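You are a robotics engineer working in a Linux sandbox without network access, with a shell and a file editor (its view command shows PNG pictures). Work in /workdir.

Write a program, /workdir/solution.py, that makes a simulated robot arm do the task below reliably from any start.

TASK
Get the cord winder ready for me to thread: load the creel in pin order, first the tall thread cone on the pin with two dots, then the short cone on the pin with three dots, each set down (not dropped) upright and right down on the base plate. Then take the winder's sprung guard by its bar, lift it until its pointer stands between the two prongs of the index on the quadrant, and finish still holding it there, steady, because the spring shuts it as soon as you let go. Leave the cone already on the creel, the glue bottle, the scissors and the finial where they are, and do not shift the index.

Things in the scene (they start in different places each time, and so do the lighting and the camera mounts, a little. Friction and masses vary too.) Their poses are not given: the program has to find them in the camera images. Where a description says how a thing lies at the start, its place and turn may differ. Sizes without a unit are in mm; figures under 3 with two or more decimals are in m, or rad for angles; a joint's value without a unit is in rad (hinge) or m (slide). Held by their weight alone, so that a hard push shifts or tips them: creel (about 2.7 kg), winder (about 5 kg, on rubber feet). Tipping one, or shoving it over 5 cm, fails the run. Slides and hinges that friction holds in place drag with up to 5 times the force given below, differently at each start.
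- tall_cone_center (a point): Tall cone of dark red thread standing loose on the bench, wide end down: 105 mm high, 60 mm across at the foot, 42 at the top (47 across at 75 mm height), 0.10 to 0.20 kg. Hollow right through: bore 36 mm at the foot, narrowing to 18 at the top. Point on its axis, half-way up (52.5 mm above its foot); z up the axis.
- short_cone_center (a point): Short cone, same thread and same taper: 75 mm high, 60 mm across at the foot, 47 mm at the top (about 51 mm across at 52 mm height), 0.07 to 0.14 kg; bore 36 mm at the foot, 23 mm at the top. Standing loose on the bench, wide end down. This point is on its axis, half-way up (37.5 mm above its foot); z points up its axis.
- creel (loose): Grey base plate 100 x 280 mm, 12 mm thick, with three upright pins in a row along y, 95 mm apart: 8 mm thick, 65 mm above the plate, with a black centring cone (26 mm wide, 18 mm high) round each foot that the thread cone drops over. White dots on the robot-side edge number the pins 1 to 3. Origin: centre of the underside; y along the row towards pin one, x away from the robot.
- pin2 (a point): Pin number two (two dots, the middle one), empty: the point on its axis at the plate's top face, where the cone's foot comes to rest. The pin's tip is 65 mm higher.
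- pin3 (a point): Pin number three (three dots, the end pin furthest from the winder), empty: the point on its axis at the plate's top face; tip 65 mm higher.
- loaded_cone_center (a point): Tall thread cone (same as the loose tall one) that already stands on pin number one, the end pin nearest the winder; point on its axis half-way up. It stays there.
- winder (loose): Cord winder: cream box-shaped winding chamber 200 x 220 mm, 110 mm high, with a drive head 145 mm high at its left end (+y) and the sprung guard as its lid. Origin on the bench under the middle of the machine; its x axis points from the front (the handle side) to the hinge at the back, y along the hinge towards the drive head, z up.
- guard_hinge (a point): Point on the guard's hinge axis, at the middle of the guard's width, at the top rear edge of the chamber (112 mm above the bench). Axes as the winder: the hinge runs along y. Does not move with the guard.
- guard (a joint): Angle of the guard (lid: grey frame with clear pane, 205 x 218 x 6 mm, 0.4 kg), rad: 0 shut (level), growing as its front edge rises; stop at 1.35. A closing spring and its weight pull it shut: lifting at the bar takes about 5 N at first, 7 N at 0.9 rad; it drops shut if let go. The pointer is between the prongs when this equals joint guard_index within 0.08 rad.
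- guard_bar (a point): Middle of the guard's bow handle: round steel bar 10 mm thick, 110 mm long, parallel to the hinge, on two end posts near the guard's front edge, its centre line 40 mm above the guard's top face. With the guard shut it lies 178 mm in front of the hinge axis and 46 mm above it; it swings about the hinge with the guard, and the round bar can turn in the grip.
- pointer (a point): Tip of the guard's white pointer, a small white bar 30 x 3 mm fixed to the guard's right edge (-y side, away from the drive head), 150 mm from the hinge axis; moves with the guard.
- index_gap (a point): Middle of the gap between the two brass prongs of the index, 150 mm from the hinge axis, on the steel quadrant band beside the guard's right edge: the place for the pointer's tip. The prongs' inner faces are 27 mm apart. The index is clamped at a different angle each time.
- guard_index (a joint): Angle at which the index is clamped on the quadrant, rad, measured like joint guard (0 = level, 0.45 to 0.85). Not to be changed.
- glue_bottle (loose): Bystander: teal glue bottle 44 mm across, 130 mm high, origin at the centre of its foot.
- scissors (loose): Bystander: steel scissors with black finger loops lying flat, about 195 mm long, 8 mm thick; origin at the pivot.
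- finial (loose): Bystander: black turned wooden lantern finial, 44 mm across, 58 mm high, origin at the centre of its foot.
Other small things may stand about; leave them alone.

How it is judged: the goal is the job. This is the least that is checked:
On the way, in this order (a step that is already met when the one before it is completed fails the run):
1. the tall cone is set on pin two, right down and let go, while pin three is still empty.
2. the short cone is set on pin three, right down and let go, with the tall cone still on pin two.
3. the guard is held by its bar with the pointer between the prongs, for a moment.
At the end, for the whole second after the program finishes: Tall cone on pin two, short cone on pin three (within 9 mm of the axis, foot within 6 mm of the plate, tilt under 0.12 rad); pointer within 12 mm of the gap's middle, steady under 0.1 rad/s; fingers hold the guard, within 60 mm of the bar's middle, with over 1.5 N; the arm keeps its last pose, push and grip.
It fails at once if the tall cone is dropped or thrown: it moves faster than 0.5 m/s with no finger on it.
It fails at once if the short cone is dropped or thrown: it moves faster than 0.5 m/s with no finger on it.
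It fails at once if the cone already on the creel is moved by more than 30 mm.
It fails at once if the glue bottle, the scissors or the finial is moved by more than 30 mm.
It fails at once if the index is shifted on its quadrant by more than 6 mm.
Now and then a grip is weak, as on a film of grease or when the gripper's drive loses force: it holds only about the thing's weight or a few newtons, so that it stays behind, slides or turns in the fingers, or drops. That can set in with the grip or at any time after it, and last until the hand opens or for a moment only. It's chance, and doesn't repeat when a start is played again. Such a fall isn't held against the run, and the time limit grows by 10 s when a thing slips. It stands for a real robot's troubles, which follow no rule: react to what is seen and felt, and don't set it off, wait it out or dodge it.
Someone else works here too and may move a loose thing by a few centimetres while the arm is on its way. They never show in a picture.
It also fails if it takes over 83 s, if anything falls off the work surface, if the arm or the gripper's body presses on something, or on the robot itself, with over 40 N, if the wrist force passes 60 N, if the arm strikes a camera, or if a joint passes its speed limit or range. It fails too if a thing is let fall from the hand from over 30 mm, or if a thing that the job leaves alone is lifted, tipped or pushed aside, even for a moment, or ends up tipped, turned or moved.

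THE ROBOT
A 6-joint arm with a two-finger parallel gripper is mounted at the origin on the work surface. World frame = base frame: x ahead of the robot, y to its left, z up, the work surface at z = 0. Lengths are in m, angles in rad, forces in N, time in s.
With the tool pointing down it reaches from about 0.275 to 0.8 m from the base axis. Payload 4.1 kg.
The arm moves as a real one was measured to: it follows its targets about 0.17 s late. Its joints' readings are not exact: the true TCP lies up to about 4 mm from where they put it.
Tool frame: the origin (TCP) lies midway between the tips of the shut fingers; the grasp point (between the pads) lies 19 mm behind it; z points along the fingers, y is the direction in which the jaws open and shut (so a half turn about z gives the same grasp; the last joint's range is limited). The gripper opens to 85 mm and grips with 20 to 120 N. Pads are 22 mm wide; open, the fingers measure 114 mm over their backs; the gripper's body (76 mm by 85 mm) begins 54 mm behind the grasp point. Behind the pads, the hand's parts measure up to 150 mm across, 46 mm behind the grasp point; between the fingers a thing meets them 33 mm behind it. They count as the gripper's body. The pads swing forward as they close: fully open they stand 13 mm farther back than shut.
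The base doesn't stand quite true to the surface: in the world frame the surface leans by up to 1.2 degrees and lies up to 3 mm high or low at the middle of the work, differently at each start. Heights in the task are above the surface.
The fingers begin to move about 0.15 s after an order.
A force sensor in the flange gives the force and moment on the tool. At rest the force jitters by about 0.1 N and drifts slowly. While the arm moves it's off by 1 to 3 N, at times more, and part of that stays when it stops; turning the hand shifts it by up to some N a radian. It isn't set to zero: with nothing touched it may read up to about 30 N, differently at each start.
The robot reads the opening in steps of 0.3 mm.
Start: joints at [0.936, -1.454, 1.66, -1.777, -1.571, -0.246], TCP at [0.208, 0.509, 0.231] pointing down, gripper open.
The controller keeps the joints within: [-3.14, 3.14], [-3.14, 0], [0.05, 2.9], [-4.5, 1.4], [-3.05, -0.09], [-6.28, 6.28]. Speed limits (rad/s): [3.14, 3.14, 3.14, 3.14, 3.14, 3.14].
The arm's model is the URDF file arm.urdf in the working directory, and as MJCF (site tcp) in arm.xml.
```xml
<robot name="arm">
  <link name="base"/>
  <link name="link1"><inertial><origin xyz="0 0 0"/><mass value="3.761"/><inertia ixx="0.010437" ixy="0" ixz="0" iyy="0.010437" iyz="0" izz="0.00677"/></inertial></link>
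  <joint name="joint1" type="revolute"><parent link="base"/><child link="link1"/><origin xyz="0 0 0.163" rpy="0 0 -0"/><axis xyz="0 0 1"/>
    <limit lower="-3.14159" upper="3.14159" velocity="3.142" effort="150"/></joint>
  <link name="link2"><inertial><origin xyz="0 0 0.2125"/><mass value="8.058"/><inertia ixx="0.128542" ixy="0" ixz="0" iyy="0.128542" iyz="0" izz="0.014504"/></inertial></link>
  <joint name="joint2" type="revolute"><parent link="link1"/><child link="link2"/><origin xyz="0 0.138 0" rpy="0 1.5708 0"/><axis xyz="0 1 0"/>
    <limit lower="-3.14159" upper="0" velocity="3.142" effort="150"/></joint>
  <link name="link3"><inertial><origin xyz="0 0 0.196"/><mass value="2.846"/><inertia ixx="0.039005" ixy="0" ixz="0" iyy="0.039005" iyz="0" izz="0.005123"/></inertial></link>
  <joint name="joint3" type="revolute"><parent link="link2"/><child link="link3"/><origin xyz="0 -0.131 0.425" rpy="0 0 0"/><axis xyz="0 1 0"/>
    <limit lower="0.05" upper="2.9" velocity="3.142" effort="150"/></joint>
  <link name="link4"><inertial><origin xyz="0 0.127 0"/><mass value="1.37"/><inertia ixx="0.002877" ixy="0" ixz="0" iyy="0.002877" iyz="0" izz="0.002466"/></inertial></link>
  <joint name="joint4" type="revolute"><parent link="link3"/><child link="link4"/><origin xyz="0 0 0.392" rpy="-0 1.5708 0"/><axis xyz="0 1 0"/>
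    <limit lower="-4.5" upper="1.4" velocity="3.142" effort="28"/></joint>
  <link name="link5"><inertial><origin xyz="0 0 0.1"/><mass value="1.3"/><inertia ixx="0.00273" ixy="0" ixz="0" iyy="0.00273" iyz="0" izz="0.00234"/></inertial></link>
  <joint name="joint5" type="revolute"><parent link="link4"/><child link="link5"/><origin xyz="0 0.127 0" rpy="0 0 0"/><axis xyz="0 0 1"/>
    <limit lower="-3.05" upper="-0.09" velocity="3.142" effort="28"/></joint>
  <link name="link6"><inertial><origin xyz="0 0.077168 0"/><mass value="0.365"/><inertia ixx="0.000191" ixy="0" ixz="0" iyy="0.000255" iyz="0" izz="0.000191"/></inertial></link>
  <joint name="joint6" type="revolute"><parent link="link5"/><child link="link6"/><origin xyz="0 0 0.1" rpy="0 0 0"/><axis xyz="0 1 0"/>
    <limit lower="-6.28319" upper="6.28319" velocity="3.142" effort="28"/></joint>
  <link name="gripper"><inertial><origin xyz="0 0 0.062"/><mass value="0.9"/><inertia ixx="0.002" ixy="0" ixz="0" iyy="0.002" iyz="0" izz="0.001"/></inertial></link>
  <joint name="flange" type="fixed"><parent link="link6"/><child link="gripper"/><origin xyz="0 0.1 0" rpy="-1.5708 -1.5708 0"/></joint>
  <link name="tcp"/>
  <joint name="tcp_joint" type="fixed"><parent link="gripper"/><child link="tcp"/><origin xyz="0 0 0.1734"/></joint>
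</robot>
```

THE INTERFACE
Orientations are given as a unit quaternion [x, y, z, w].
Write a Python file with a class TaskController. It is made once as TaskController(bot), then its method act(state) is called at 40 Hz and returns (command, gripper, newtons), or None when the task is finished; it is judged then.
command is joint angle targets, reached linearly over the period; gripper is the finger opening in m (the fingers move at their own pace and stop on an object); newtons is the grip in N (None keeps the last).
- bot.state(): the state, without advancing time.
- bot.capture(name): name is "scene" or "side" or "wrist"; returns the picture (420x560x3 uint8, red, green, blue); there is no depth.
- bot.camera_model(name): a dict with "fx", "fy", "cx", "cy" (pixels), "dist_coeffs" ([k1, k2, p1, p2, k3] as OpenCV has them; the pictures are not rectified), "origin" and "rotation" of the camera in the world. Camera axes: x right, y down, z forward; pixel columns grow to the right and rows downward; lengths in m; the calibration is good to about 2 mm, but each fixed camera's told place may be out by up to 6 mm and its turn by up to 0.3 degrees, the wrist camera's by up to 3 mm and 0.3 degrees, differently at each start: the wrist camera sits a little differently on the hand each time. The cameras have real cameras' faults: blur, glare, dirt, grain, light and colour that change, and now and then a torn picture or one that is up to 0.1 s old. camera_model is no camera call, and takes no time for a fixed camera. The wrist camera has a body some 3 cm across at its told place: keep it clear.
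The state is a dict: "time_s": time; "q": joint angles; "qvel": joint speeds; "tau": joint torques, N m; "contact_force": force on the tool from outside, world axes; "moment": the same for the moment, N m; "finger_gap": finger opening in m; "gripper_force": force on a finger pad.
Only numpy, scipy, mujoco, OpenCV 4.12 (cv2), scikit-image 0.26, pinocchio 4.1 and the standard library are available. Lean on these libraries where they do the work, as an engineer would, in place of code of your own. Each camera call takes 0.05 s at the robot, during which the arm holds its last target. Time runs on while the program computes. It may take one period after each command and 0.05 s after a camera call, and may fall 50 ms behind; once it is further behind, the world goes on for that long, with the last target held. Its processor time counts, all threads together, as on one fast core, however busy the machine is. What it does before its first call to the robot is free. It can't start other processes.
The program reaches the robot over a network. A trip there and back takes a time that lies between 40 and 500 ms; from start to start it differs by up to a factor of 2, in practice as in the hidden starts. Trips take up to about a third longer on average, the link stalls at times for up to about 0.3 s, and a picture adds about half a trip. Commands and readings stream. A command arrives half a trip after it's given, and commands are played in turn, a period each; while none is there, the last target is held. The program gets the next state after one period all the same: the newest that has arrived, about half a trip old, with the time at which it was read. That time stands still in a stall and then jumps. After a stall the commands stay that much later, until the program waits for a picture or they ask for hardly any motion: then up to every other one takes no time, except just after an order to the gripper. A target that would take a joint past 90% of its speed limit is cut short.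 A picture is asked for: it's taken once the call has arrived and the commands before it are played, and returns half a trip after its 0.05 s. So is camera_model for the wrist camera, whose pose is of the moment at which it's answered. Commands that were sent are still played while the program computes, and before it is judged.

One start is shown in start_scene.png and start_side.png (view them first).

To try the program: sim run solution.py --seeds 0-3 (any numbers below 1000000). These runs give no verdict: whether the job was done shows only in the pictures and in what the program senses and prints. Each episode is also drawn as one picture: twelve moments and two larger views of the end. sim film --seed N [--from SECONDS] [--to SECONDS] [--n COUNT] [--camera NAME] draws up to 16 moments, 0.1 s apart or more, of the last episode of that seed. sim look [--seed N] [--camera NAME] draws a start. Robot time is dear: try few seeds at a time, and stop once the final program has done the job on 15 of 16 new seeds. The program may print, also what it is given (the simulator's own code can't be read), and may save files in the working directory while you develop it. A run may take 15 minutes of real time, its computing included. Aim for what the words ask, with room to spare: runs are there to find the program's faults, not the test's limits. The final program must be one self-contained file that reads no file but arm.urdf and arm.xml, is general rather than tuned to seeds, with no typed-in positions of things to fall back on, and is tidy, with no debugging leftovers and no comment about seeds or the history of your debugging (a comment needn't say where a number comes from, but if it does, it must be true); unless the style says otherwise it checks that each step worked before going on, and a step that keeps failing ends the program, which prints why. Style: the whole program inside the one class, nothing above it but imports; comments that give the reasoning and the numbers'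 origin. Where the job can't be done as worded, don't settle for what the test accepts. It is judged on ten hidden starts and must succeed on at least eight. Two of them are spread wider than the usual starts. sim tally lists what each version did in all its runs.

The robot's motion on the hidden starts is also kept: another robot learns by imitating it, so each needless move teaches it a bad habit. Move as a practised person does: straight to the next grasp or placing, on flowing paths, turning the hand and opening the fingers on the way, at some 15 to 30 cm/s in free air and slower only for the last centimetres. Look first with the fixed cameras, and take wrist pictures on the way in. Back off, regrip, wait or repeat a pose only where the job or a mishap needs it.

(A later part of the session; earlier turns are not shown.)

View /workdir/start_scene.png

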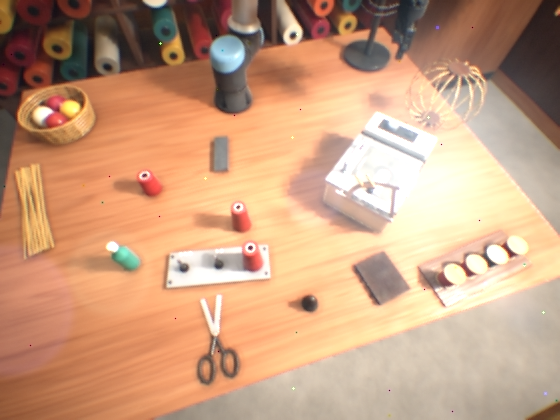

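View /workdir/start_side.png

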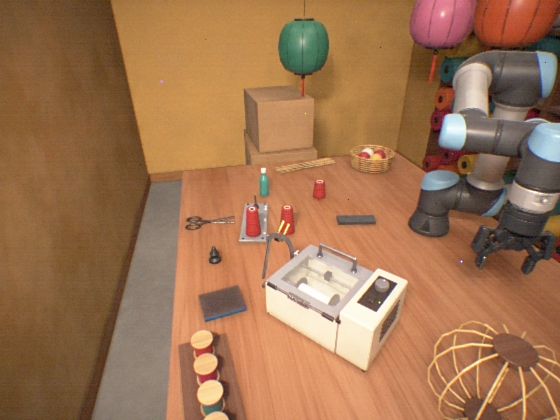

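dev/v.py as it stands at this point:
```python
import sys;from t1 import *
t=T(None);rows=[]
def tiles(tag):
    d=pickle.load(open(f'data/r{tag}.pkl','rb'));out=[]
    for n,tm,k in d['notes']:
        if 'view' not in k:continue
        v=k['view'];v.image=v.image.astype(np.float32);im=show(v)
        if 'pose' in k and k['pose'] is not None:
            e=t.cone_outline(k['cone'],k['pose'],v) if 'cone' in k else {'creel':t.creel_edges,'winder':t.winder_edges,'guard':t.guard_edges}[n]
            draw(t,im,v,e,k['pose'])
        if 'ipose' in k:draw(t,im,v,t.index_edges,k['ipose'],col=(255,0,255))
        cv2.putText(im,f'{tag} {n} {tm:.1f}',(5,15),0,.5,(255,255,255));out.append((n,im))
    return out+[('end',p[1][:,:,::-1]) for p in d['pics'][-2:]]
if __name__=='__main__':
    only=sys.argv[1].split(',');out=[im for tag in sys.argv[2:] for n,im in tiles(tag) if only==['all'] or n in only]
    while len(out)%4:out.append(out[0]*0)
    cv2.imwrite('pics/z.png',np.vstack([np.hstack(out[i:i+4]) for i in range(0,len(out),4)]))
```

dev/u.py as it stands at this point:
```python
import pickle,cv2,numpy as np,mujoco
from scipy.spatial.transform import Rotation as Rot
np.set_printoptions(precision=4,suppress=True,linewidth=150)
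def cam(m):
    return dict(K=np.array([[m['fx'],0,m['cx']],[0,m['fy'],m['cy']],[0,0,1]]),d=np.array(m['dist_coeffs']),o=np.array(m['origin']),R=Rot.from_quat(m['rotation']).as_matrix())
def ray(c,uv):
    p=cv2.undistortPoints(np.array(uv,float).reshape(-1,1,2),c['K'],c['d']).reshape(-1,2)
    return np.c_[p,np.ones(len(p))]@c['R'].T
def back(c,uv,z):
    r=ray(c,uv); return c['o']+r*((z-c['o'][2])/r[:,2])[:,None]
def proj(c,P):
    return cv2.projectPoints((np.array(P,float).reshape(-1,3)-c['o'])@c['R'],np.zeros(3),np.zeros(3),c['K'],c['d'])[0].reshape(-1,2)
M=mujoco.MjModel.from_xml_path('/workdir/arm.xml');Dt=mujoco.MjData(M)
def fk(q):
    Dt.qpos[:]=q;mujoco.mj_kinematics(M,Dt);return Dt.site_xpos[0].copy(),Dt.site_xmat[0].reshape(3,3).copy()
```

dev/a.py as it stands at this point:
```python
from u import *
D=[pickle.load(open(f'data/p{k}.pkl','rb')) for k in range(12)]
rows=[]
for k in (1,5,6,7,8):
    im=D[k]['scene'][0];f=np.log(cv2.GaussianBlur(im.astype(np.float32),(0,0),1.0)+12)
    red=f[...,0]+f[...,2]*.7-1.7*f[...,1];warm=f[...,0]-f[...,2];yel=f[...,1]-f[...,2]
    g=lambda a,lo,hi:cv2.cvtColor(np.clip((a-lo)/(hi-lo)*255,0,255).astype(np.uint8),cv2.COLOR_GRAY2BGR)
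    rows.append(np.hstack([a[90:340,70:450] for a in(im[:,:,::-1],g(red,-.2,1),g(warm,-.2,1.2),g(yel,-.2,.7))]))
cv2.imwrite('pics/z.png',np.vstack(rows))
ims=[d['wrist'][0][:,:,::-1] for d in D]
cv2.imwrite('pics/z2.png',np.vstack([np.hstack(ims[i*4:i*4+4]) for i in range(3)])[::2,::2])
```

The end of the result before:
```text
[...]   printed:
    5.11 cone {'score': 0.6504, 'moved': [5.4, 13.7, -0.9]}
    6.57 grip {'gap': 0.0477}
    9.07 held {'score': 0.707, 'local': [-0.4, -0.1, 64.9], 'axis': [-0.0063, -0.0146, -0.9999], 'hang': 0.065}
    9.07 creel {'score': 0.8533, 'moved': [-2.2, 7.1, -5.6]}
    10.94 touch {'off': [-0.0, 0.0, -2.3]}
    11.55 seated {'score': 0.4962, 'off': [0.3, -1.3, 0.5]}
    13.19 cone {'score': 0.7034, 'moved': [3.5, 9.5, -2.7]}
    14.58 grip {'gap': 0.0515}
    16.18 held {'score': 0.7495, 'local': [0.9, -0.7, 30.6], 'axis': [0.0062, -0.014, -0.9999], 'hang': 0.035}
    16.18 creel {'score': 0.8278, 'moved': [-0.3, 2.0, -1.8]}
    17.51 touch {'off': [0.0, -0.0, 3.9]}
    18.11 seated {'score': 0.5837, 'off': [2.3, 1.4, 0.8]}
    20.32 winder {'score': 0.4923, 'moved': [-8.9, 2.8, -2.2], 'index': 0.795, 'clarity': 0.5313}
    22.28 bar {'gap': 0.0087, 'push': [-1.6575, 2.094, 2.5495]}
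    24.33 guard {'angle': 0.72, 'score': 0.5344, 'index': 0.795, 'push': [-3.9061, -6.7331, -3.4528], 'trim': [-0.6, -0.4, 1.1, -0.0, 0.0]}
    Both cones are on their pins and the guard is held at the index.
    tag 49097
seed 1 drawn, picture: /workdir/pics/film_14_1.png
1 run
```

```bash
cd /workdir; python dev/v.py all 49097; cat > dev/l.py <<'E'
import sys;from u import *
d=pickle.load(open(f'data/r{sys.argv[1]}.pkl','rb'))
for a,b in zip(sys.argv[2::2],sys.argv[3::2]):
  for st,h,o in d['log'][::2]:
    if float(a)<=st['time_s']<=float(b):print(f"{st['time_s']:.2f}",(h[:3]*1000).round(1),(fk(st['q'])[0]*1000).round(1),st['contact_force'].round(1),round(st['finger_gap']*1000,1),round(st['gripper_force'],1),o)
  print()
E
python dev/l.py 49097 6.0 7.2 10.2 11.6 16.8 18.1 21.7 24.4
```

View /workdir/pics/z.png

View /workdir/pics/film_14_1.png

```text
6.02 [ 432.4 -415.5   61. ] [ 432.5 -415.7   80.8] [-7.2  4.4 -2.4] 78.0 0.0 0.078
6.07 [ 432.4 -415.5   60.9] [ 432.5 -415.6   74.8] [-7.   3.6 -1.8] 78.0 0.0 0.078
6.12 [ 432.4 -415.5   60.9] [ 432.4 -415.5   69.9] [-7.5  4.1 -2.4] 78.0 0.0 0.0
6.16 [ 432.4 -415.5   60.9] [ 432.4 -415.5   67. ] [-7.2  4.  -2.6] 78.0 0.0 0.0
6.21 [ 432.4 -415.5   60.9] [ 432.4 -415.5   64.5] [-7.6  4.  -1.8] 78.0 0.0 0.0
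6.26 [ 432.4 -415.5   60.9] [ 432.4 -415.4   62.9] [-7.6  4.3 -2. ] 78.0 0.0 0.0
6.30 [ 432.4 -415.5   60.9] [ 432.4 -415.4   62.1] [-7.6  4.  -2.2] 78.0 0.0 0.0
6.36 [ 432.4 -415.5   60.9] [ 432.4 -415.5   61.5] [-7.6  4.  -2.1] 76.7 0.0 0.0
6.41 [ 432.4 -415.5   60.9] [ 432.4 -415.4   61.2] [-7.8  3.9 -1.6] 69.9 0.0 0.0
6.46 [ 432.4 -415.5   60.9] [ 432.4 -415.5   61.1] [-7.9  4.  -1.7] 62.9 0.0 0.0
6.51 [ 432.4 -415.5   60.9] [ 432.4 -415.5   61. ] [-7.3  3.9 -1.7] 55.6 0.0 0.0
6.57 [ 432.4 -415.5   60.9] [ 432.5 -415.6   61.1] [-8.6  5.   9.8] 47.7 30.2 0.0
6.61 [ 432.4 -415.5   61.4] [ 432.6 -415.8   61.4] [-8.6  5.3  4.3] 47.4 30.0 0.0
6.66 [ 432.4 -415.5   63.4] [ 432.6 -415.7   61.4] [-8.6  5.2  4.4] 47.4 30.0 0.0
6.71 [ 432.5 -415.5   68. ] [ 432.5 -415.7   61.4] [-8.5  5.2  4.5] 47.4 30.0 0.0
6.75 [ 432.6 -415.2   75.4] [ 432.5 -415.7   61.4] [-8.3  5.1  3.7] 47.4 30.1 0.0
6.81 [ 433.5 -413.8   84.3] [ 432.4 -415.6   61.6] [-7.3  4.3 -2.2] 47.4 30.7 0.0
6.85 [ 435.6 -410.5   92.6] [ 432.4 -415.4   62.2] [-7.4  4.3 -4.1] 47.4 30.8 0.0
6.91 [ 439.4 -404.7   98.3] [ 432.3 -415.2   64.8] [-7.8  3.7 -4.6] 47.4 30.8 0.0
6.96 [ 444.8 -396.2  101.3] [ 432.4 -415.    69.2] [-8.1  4.  -4.1] 47.4 30.8 0.0
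7.01 [ 451.5 -385.9  102.8] [ 432.9 -414.3   75.3] [-8.3  3.  -4. ] 47.4 30.8 0.0
7.06 [ 458.7 -374.7  104.1] [ 434.3 -412.6   82.2] [-8.   2.6 -3.4] 47.4 30.8 0.0
7.11 [ 466.1 -363.2  106.3] [ 436.6 -409.2   88.6] [-8.6  3.6 -2.3] 47.4 30.9 0.0
7.15 [ 473.5 -351.8  109.2] [ 439.6 -404.9   93.1] [-8.3  3.5 -2.4] 47.4 30.9 0.0

10.22 [661.5 -49.4  73.8] [661.5 -49.4  81.1] [-7.   3.4 -3.1] 47.4 30.8 0.0
10.27 [661.5 -49.4  73.3] [661.4 -49.3  78.9] [-7.1  3.6 -2.9] 47.4 30.8 0.0
10.32 [661.5 -49.4  72.8] [661.4 -49.3  77. ] [-7.3  3.6 -2.6] 47.4 30.8 0.0
10.38 [661.5 -49.4  72.3] [661.4 -49.3  75.8] [-7.2  3.8 -2.8] 47.4 30.8 0.0
10.43 [661.5 -49.4  71.8] [661.4 -49.3  74.8] [-7.4  4.  -2.6] 47.4 30.8 0.0
10.47 [661.5 -49.4  71.3] [661.4 -49.3  74.2] [-7.2  4.  -2.7] 47.4 30.9 0.0
10.53 [661.5 -49.4  70.8] [661.4 -49.3  73.4] [-7.5  4.  -2.7] 47.4 30.9 0.0
10.57 [661.5 -49.4  70.3] [661.4 -49.3  72.9] [-7.4  4.1 -3.1] 47.4 30.9 0.0
10.62 [661.5 -49.4  69.8] [661.4 -49.3  72.4] [-6.9  4.1 -3. ] 47.4 30.9 0.0
10.67 [661.5 -49.4  69.3] [661.4 -49.3  71.9] [-7.4  4.  -2.8] 47.4 30.9 0.0
10.72 [661.5 -49.4  68.8] [661.4 -49.3  71.3] [-7.5  3.7 -2.8] 47.4 30.9 0.0
10.77 [661.5 -49.4  68.3] [661.4 -49.3  70.8] [-7.3  3.7 -2.9] 47.4 30.9 0.0
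10.82 [661.5 -49.4  67.8] [661.4 -49.3  70.3] [-7.3  4.  -2.8] 47.4 30.9 0.0
10.87 [661.5 -49.4  67.3] [661.4 -49.3  69.8] [-7.4  4.  -2.8] 47.4 30.9 0.0
10.92 [661.5 -49.4  66.8] [661.4 -49.3  69.3] [-7.1  4.  -2.8] 47.4 30.9 0.0
10.97 [661.5 -49.4  69.1] [661.6 -49.4  69. ] [-9.   5.1  5.4] 47.4 31.9 0.0
11.01 [661.5 -49.4  69.1] [661.7 -49.3  68.9] [-9.9  5.1  7.8] 47.4 32.3 0.0
11.07 [661.5 -49.4  69.1] [661.8 -49.4  68.8] [-11.    5.5  12.8] 47.4 32.9 0.0
11.12 [661.5 -49.4  69.1] [661.8 -49.4  68.9] [-9.7  5.   7.6] 47.4 32.2 0.078
11.17 [661.5 -49.4  69.1] [661.7 -49.4  69. ] [-8.2  4.3  3.3] 47.4 31.7 0.078
11.22 [661.5 -49.4  69.1] [661.7 -49.4  69.1] [-7.7  4.3  1.4] 47.4 31.4 0.078
11.28 [661.5 -49.4  69.1] [661.6 -49.4  69.2] [-7.4  4.1 -0.2] 47.4 31.2 0.078
11.32 [661.5 -49.4  69.1] [661.6 -49.4  69.2] [-7.   3.9 -0.5] 47.4 31.1 0.078
11.38 [661.5 -49.4  69.1] [661.5 -49.4  69.1] [-6.9  3.8 -1.7] 53.1 0.0 0.078
11.57 [661.5 -49.4  69.3] [661.5 -49.4  69.2] [-7.   3.7 -1.8] 77.8 0.0 0.078

16.81 [ 649.3 -140.4   61.2] [ 649.4 -140.7   96.3] [-7.7  4.2 -2.8] 51.2 31.1 0.0
16.85 [ 649.3 -140.4   56.1] [ 649.3 -140.6   90.4] [-7.   4.1 -3.4] 51.2 31.1 0.0
16.90 [ 649.3 -140.4   52.2] [ 649.3 -140.5   83.6] [-6.9  3.8 -3. ] 51.2 31.1 0.0
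16.95 [ 649.3 -140.4   49.1] [ 649.3 -140.5   76.8] [-7.7  3.7 -2.4] 51.2 31.1 0.0
17.00 [ 649.3 -140.4   46.5] [ 649.3 -140.4   70.3] [-7.4  4.1 -2.9] 51.2 31.1 0.0
17.05 [ 649.3 -140.4   44.1] [ 649.3 -140.4   64.3] [-7.2  4.  -3.2] 51.2 31.1 0.0
17.11 [ 649.3 -140.4   42. ] [ 649.2 -140.4   58.5] [-7.4  4.  -3.2] 51.2 31.1 0.0
17.15 [ 649.3 -140.4   40.3] [ 649.1 -140.3   54.9] [-7.   4.5 -3.3] 51.2 31.1 0.0
17.21 [ 649.3 -140.4   39. ] [ 649.2 -140.3   50.7] [-7.6  4.4 -3.5] 51.2 31.1 0.0
17.25 [ 649.3 -140.4   38.2] [ 649.2 -140.3   48.2] [-7.4  3.7 -3.2] 51.2 31.1 0.0
17.31 [ 649.3 -140.4   37.6] [ 649.2 -140.3   45.2] [-7.   3.7 -3.7] 51.2 31.1 0.0
17.36 [ 649.3 -140.4   37.1] [ 649.1 -140.3   42.9] [-7.   3.6 -3.5] 51.2 31.1 0.0
17.41 [ 649.3 -140.4   36.6] [ 649.1 -140.3   41.2] [-7.6  3.7 -3.3] 51.2 31.1 0.0
17.46 [ 649.3 -140.4   36.1] [ 649.1 -140.3   39.8] [-7.2  3.9 -2.6] 51.2 31.1 0.0
17.51 [ 649.3 -140.4   39. ] [ 649.3 -140.4   39. ] [-10.    4.8   9.5] 51.2 32.7 0.0
17.52 [ 649.3 -140.4   39. ] [ 649.3 -140.4   39. ] [-10.6   5.1  10.9] 51.2 32.9 0.0
17.61 [ 649.3 -140.4   39. ] [ 649.9 -140.7   38.8] [-13.4   6.3  20.7] 51.2 34.1 0.0
17.65 [ 649.3 -140.4   39. ] [ 650.  -140.7   38.7] [-14.2   6.4  24.1] 51.2 34.6 0.078
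17.70 [ 649.3 -140.4   39. ] [ 650.1 -140.7   38.8] [-12.2   6.1  18.4] 51.2 33.8 0.078
17.76 [ 649.3 -140.4   39. ] [ 650.  -140.6   39.1] [-7.1  4.2  6.8] 51.2 32.4 0.078
17.79 [ 649.3 -140.4   39. ] [ 649.9 -140.7   39.1] [-5.4  3.8  3.5] 51.2 32.0 0.078
17.86 [ 649.3 -140.4   39. ] [ 649.7 -140.6   39.2] [-5.9  4.   1.7] 51.2 31.7 0.078
17.90 [ 649.3 -140.4   39. ] [ 649.5 -140.5   39.2] [-7.1  4.2 -2. ] 53.7 0.0 0.078
17.95 [ 649.3 -140.4   39.1] [ 649.3 -140.4   38.9] [-7.6  4.2 -1.7] 60.7 0.0 0.078

21.73 [479.1 189.4 140.4] [479.4 189.3 155.8] [-8.3 -1.  -1.3] 45.0 0.0 0.045
21.78 [479.1 189.4 140.4] [479.2 189.3 150.6] [-8.3 -0.2 -2.4] 45.0 0.0 0.0
21.82 [479.1 189.4 140.4] [479.1 189.3 147.3] [-8.7 -0.3 -1.6] 45.0 0.0 0.0
21.88 [479.1 189.4 140.4] [479.1 189.3 144.1] [-8.7 -0.6 -2.2] 45.0 0.0 0.0
21.93 [479.1 189.4 140.4] [479.1 189.4 142.6] [-8.8 -0.5 -2.2] 45.0 0.0 0.0
21.98 [479.1 189.4 140.4] [479.1 189.4 141.6] [-8.9 -0.7 -2.3] 45.0 0.0 0.0
22.03 [479.1 189.4 140.4] [479.1 189.4 141. ] [-8.5 -0.4 -2.3] 43.6 0.0 0.0
22.08 [479.1 189.4 140.4] [479.1 189.4 140.7] [-8.4 -0.4 -2. ] 36.6 0.0 0.0
22.13 [479.1 189.4 140.4] [479.1 189.4 140.6] [-8.4 -0.3 -2. ] 29.3 0.0 0.0
22.18 [479.1 189.4 140.4] [479.1 189.4 140.5] [-3.3  3.3 -4.2] 21.7 4.7 0.0
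22.23 [479.1 189.4 140.4] [479.9 190.2 140.8] [ 4.8 12.6 -6.7] 14.4 8.7 0.0
22.28 [479.1 189.4 140.4] [479.7 190.2 140.7] [-9.9  1.9  0.1] 8.7 31.7 0.0
22.33 [479.2 189.5 140.6] [479.5 190.  140.7] [-4.5  6.5 -0.1] 8.7 31.6 0.0
22.38 [479.4 189.7 141.4] [479.5 190.  140.7] [-4.4  6.2 -0.5] 8.7 31.5 0.0
22.43 [479.9 190.1 143.3] [479.5 190.  140.7] [-4.3  6.4 -0.6] 8.7 31.5 0.0
22.49 [480.8 190.7 146.4] [479.5 190.  140.7] [-4.2  6.4 -0.7] 8.7 31.5 0.0
22.54 [482.  191.6 150.8] [479.5 190.1 140.9] [-4.1  6.3 -2.4] 8.7 31.4 0.0
22.58 [483.5 192.8 156. ] [479.5 190.1 141.2] [-3.1  5.8 -6.4] 8.7 31.0 0.0
22.64 [485.3 194.1 161.5] [479.7 190.3 142.1] [ -2.4   4.7 -10.2] 8.7 30.7 0.0
22.69 [487.2 195.5 167. ] [480.2 190.6 144.1] [ -2.7   3.5 -10.4] 8.7 30.7 0.0
22.74 [489.3 197.  172.5] [480.9 191.2 147. ] [ -4.5   2.1 -10.7] 8.7 30.7 0.0
22.77 [491.4 198.6 177.8] [481.6 191.7 149.5] [-5.3  1.8 -9.9] 8.7 30.7 0.0
22.82 [493.7 200.3 183.1] [482.9 192.5 153.8] [ -7.3   0.3 -10. ] 8.7 30.7 0.0
22.88 [496.1 202.1 188.3] [484.3 193.6 158.5] [-9.9 -1.  -9. ] 8.7 30.7 0.0
22.93 [498.7 203.9 193.4] [486.3 195.  164.5] [-11.5  -2.3  -7.8] 8.7 30.6 0.0
22.99 [501.3 205.9 198.3] [488.5 196.6 170.5] [-13.8  -4.1  -6.7] 8.7 30.6 0.0
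23.03 [504.1 208.  203.2] [490.2 197.8 174.9] [-15.3  -4.7  -6.4] 8.7 30.6 0.0
23.08 [507.  210.2 208. ] [492.4 199.4 180.2] [-15.5  -4.6  -6. ] 8.7 30.6 0.0
23.13 [510.  212.5 212.7] [494.7 201.  185.4] [-17.1  -5.9  -5.3] 8.7 30.6 0.0
23.18 [513.1 214.8 217.2] [496.8 202.5 189.6] [-17.4  -7.   -3.9] 8.7 30.7 0.0
23.23 [516.3 217.2 221.6] [499.8 204.7 195.5] [-18.7  -7.5  -2.6] 8.7 30.7 0.0
23.28 [519.6 219.7 226. ] [502.5 206.7 200.4] [-19.3  -7.4  -1.8] 8.7 30.6 0.0
23.33 [522.9 222.3 230.1] [505.4 208.8 205.3] [-20.4  -8.3  -1.1] 8.7 30.6 0.0
23.38 [526.4 224.9 234.2] [508.3 211.1 210.1] [-18.7  -8.   -1.3] 8.7 30.5 0.0
23.43 [530.  227.7 238.1] [511.4 213.3 214.8] [-19.1  -8.1  -1. ] 8.7 30.5 0.0
23.48 [533.7 230.5 241.8] [514.6 215.7 219.3] [-19.   -8.7  -0.1] 8.7 30.5 0.0
23.53 [537.5 233.3 245.4] [517.9 218.1 223.7] [-18.2  -8.5  -0.8] 8.7 30.3 0.0
23.58 [540.9 235.9 248.5] [521.3 220.7 228. ] [-19.5  -9.2   0.4] 8.7 30.3 0.0
23.63 [543.8 238.1 251.1] [524.7 223.3 232.1] [-18.   -8.8  -0.6] 8.7 30.1 0.0
23.68 [545.9 239.7 252.9] [528.3 225.9 236.1] [-17.8  -8.6  -0.1] 8.7 30.1 0.0
23.73 [547.  240.5 253.9] [532.  228.7 239.9] [-18.   -8.7   0.9] 8.7 30.2 0.0
23.77 [547.5 240.9 254.4] [535.  230.9 242.9] [-17.   -9.    0.8] 8.7 29.9 0.0
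23.83 [547.6 240.9 254.6] [538.8 233.8 246.5] [-15.   -8.4  -1.2] 8.7 29.7 0.0
23.88 [547.6 240.9 254.6] [541.6 235.9 249. ] [-15.   -7.3  -0.5] 8.7 29.7 0.0
23.93 [547.6 240.9 254.6] [543.7 237.5 250.9] [-13.2  -7.3  -3.7] 8.7 29.3 0.0
23.98 [547.6 240.9 254.6] [545.1 238.5 252.2] [-13.1  -6.6  -3.4] 8.7 29.3 0.0
24.04 [547.6 240.9 254.6] [546.1 239.3 253. ] [-12.6  -7.1  -5.1] 8.7 29.2 0.0
24.09 [547.6 240.9 254.6] [546.6 239.7 253.4] [-13.8  -8.1  -3.5] 8.7 29.4 0.0
24.12 [547.6 240.9 254.6] [546.8 239.8 253.6] [-12.5  -7.4  -5.1] 8.7 29.1 0.0
```

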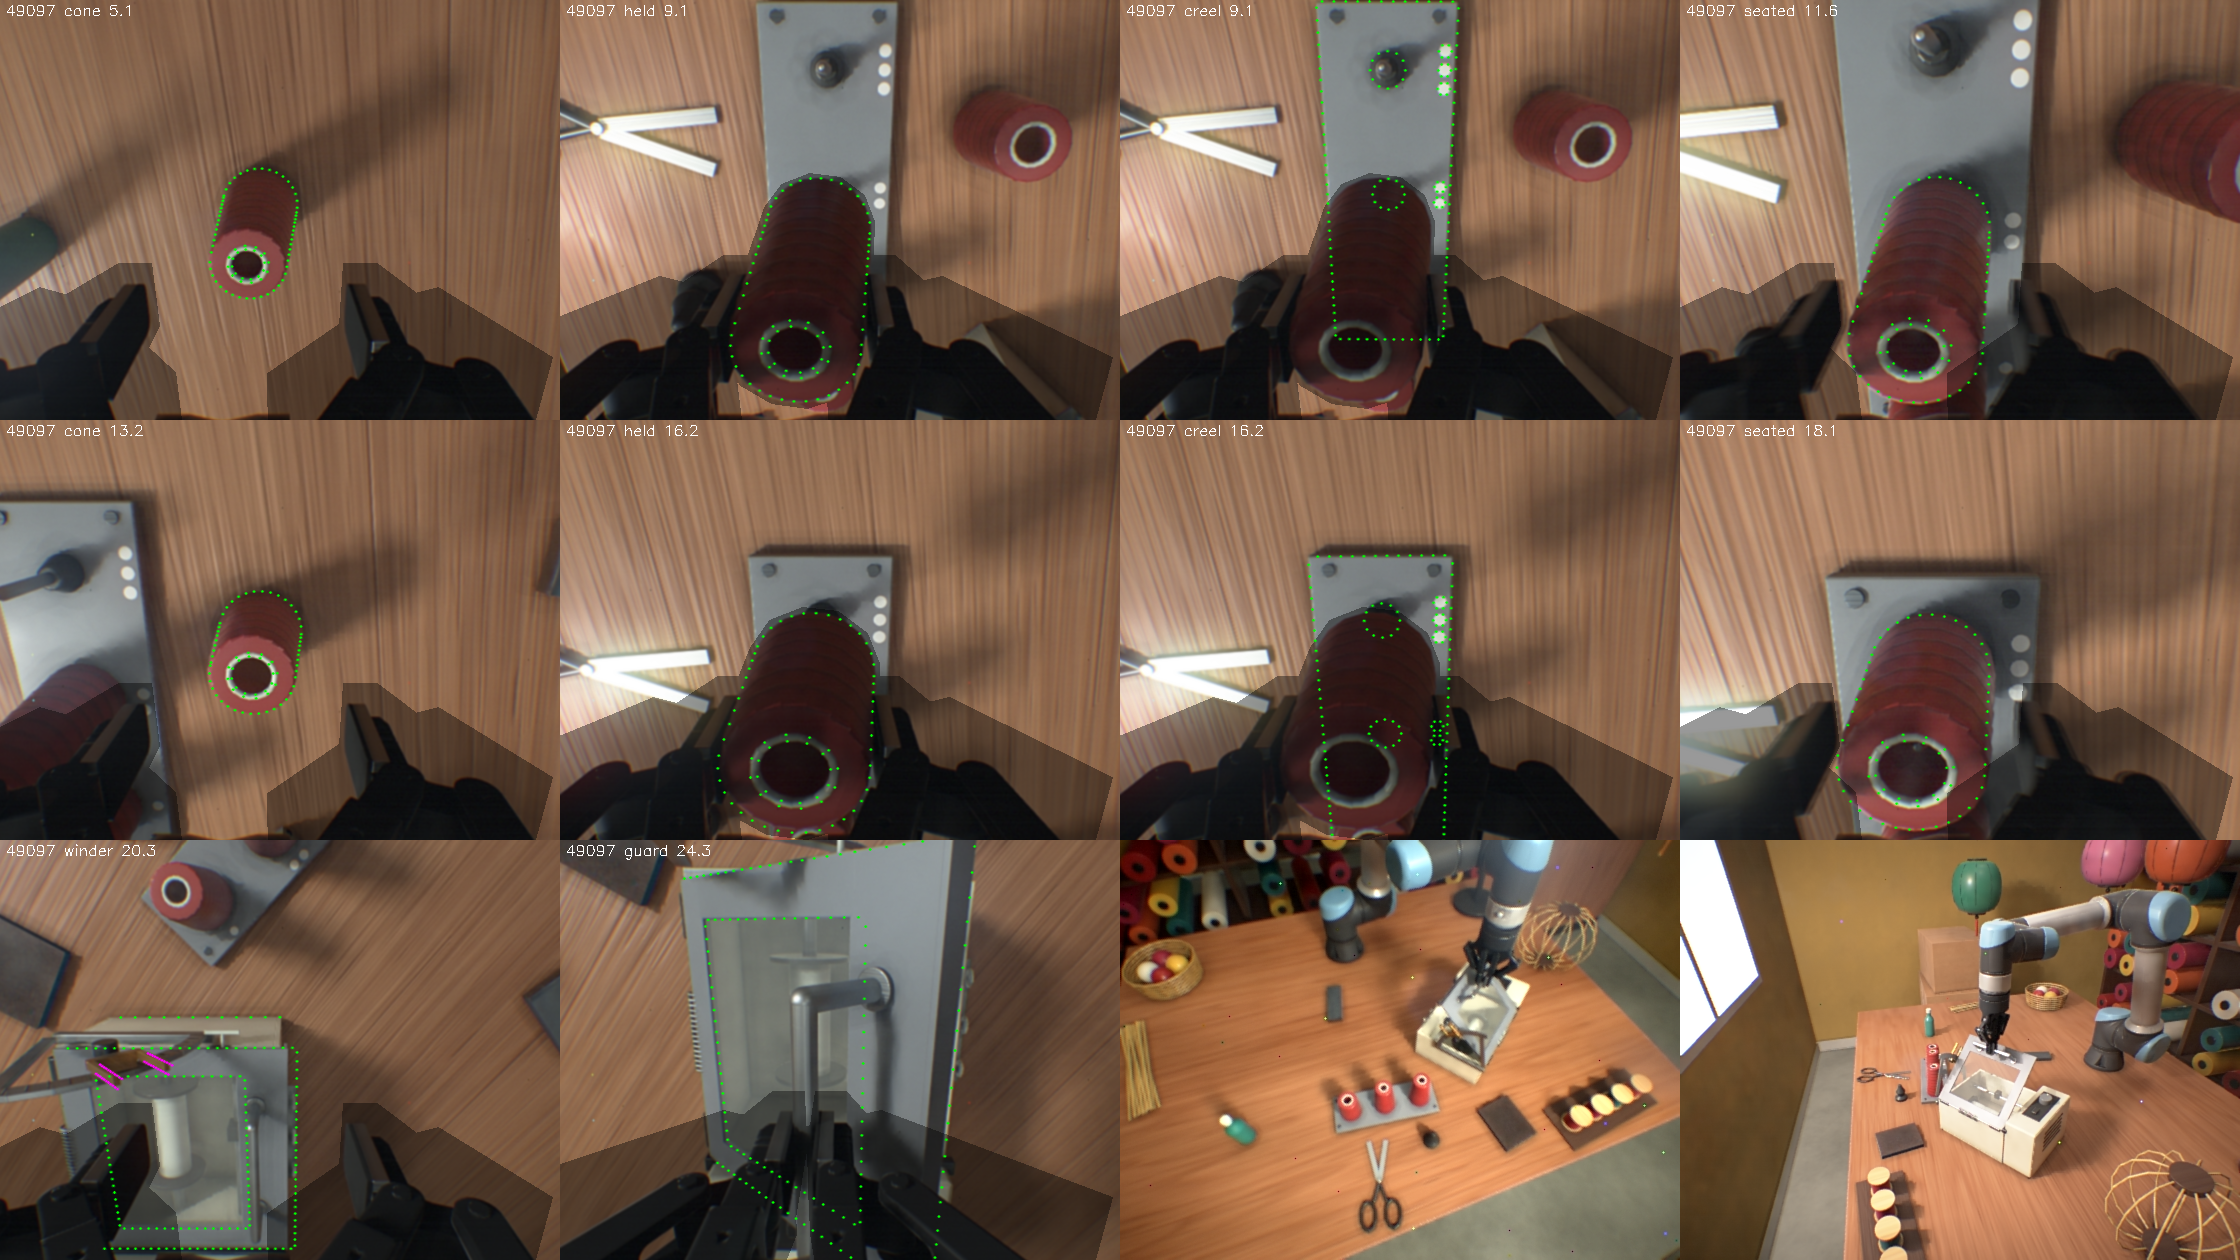

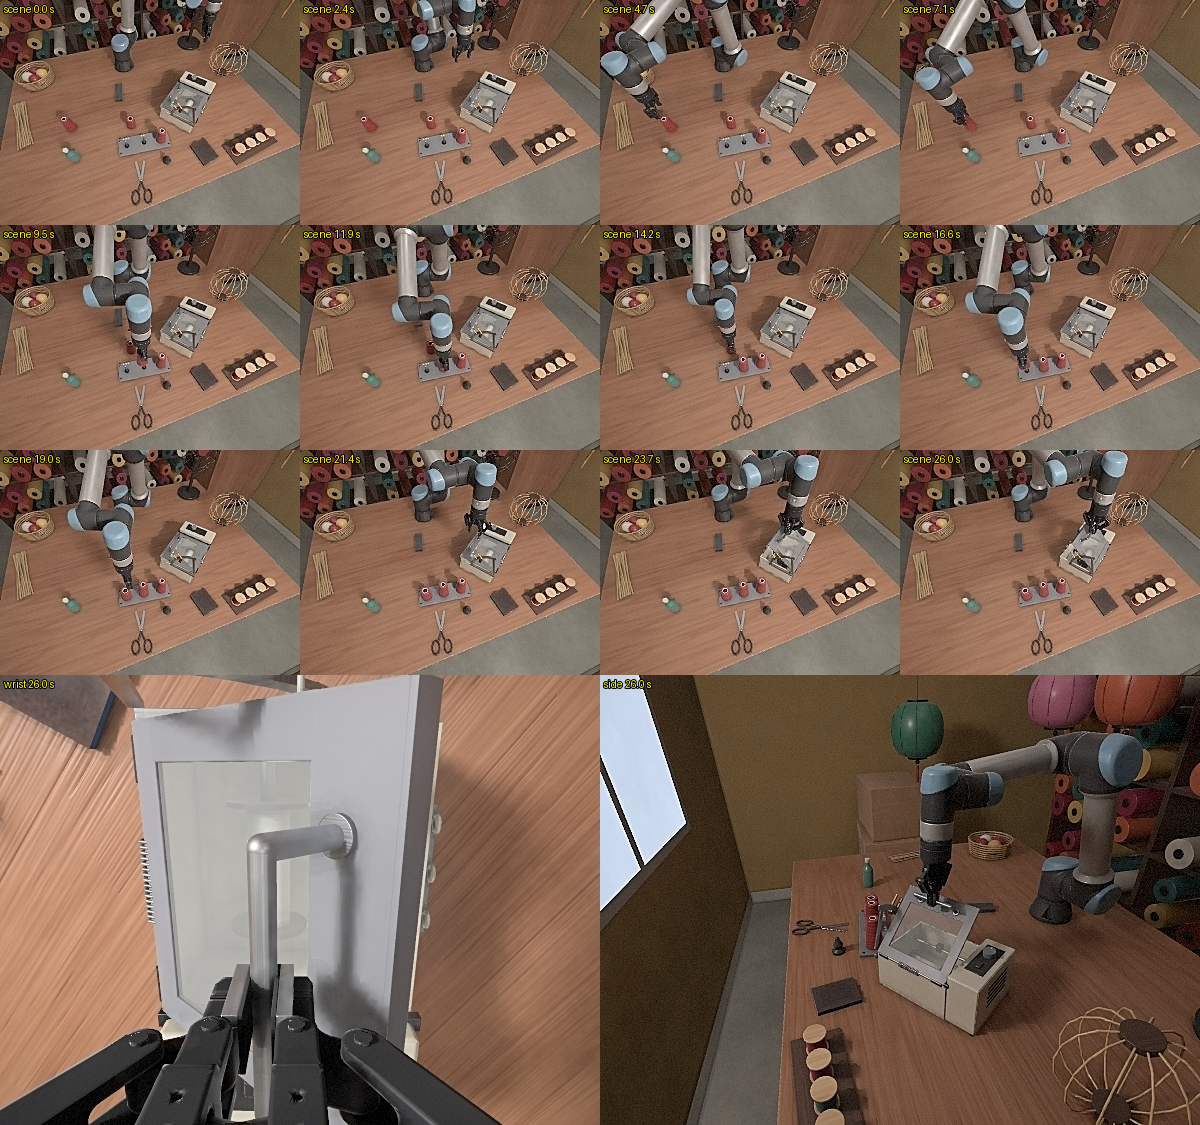

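```bash
cd /workdir; cat > dev/a.py <<'E'
from v import *
d=pickle.load(open('data/r49097.pkl','rb'))
N={n+str(i):k for i,(n,tm,k) in enumerate(d['notes'])};print(N.keys())
out=[]
for n,box in(('winder12',(0,130,330,420)),('guard14',(100,0,430,290)),('held8',(100,130,430,420)),('held2',(100,130,430,420))):
    k=N[n];v=k['view'];v.image=v.image.astype(np.float32);im=cv2.resize(np.clip(show(v)*1.4,0,255).astype(np.uint8),None,fx=3,fy=3,interpolation=2)
    draw(t,im,v,t.winder_edges if n[0]=='w' else t.guard_edges if n[0]=='g' else t.cone_outline(k['cone'],k['pose'],v),k['pose'],3);print(k['pose'])
    out.append(im[box[1]*3:box[3]*3,box[0]*3:box[2]*3])
cv2.imwrite('pics/z.png',np.vstack([np.hstack(out[:2]),np.hstack(out[2:])]))
E
python dev/a.py
```

View /workdir/pics/z.png

```text
dict_keys(['cone0', 'grip1', 'held2', 'creel3', 'touch4', 'seated5', 'cone6', 'grip7', 'held8', 'creel9', 'touch10', 'seated11', 'winder12', 'bar13', 'guard14'])
[[ 0.7912 -0.6115  0.0083  0.5395]
 [ 0.6116  0.7912 -0.0073  0.2383]
 [-0.002   0.0109  0.9999 -0.0008]
 [ 0.      0.      0.      1.    ]]
[[ 0.5894 -0.6115  0.5279  0.5015]
 [ 0.4646  0.7912  0.3977  0.2076]
 [-0.6609  0.0109  0.7504  0.0931]
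 [ 0.      0.      0.      1.    ]]
[[ 0.9999 -0.0001  0.0134  0.6494]
 [ 0.0002  1.     -0.0082 -0.144 ]
 [-0.0134  0.0082  0.9999  0.0976]
 [ 0.      0.      0.      1.    ]]
[[ 0.9999 -0.      0.0156  0.6639]
 [-0.      1.      0.0043 -0.0559]
 [-0.0156 -0.0043  0.9999  0.0992]
 [ 0.      0.      0.      1.    ]]
```

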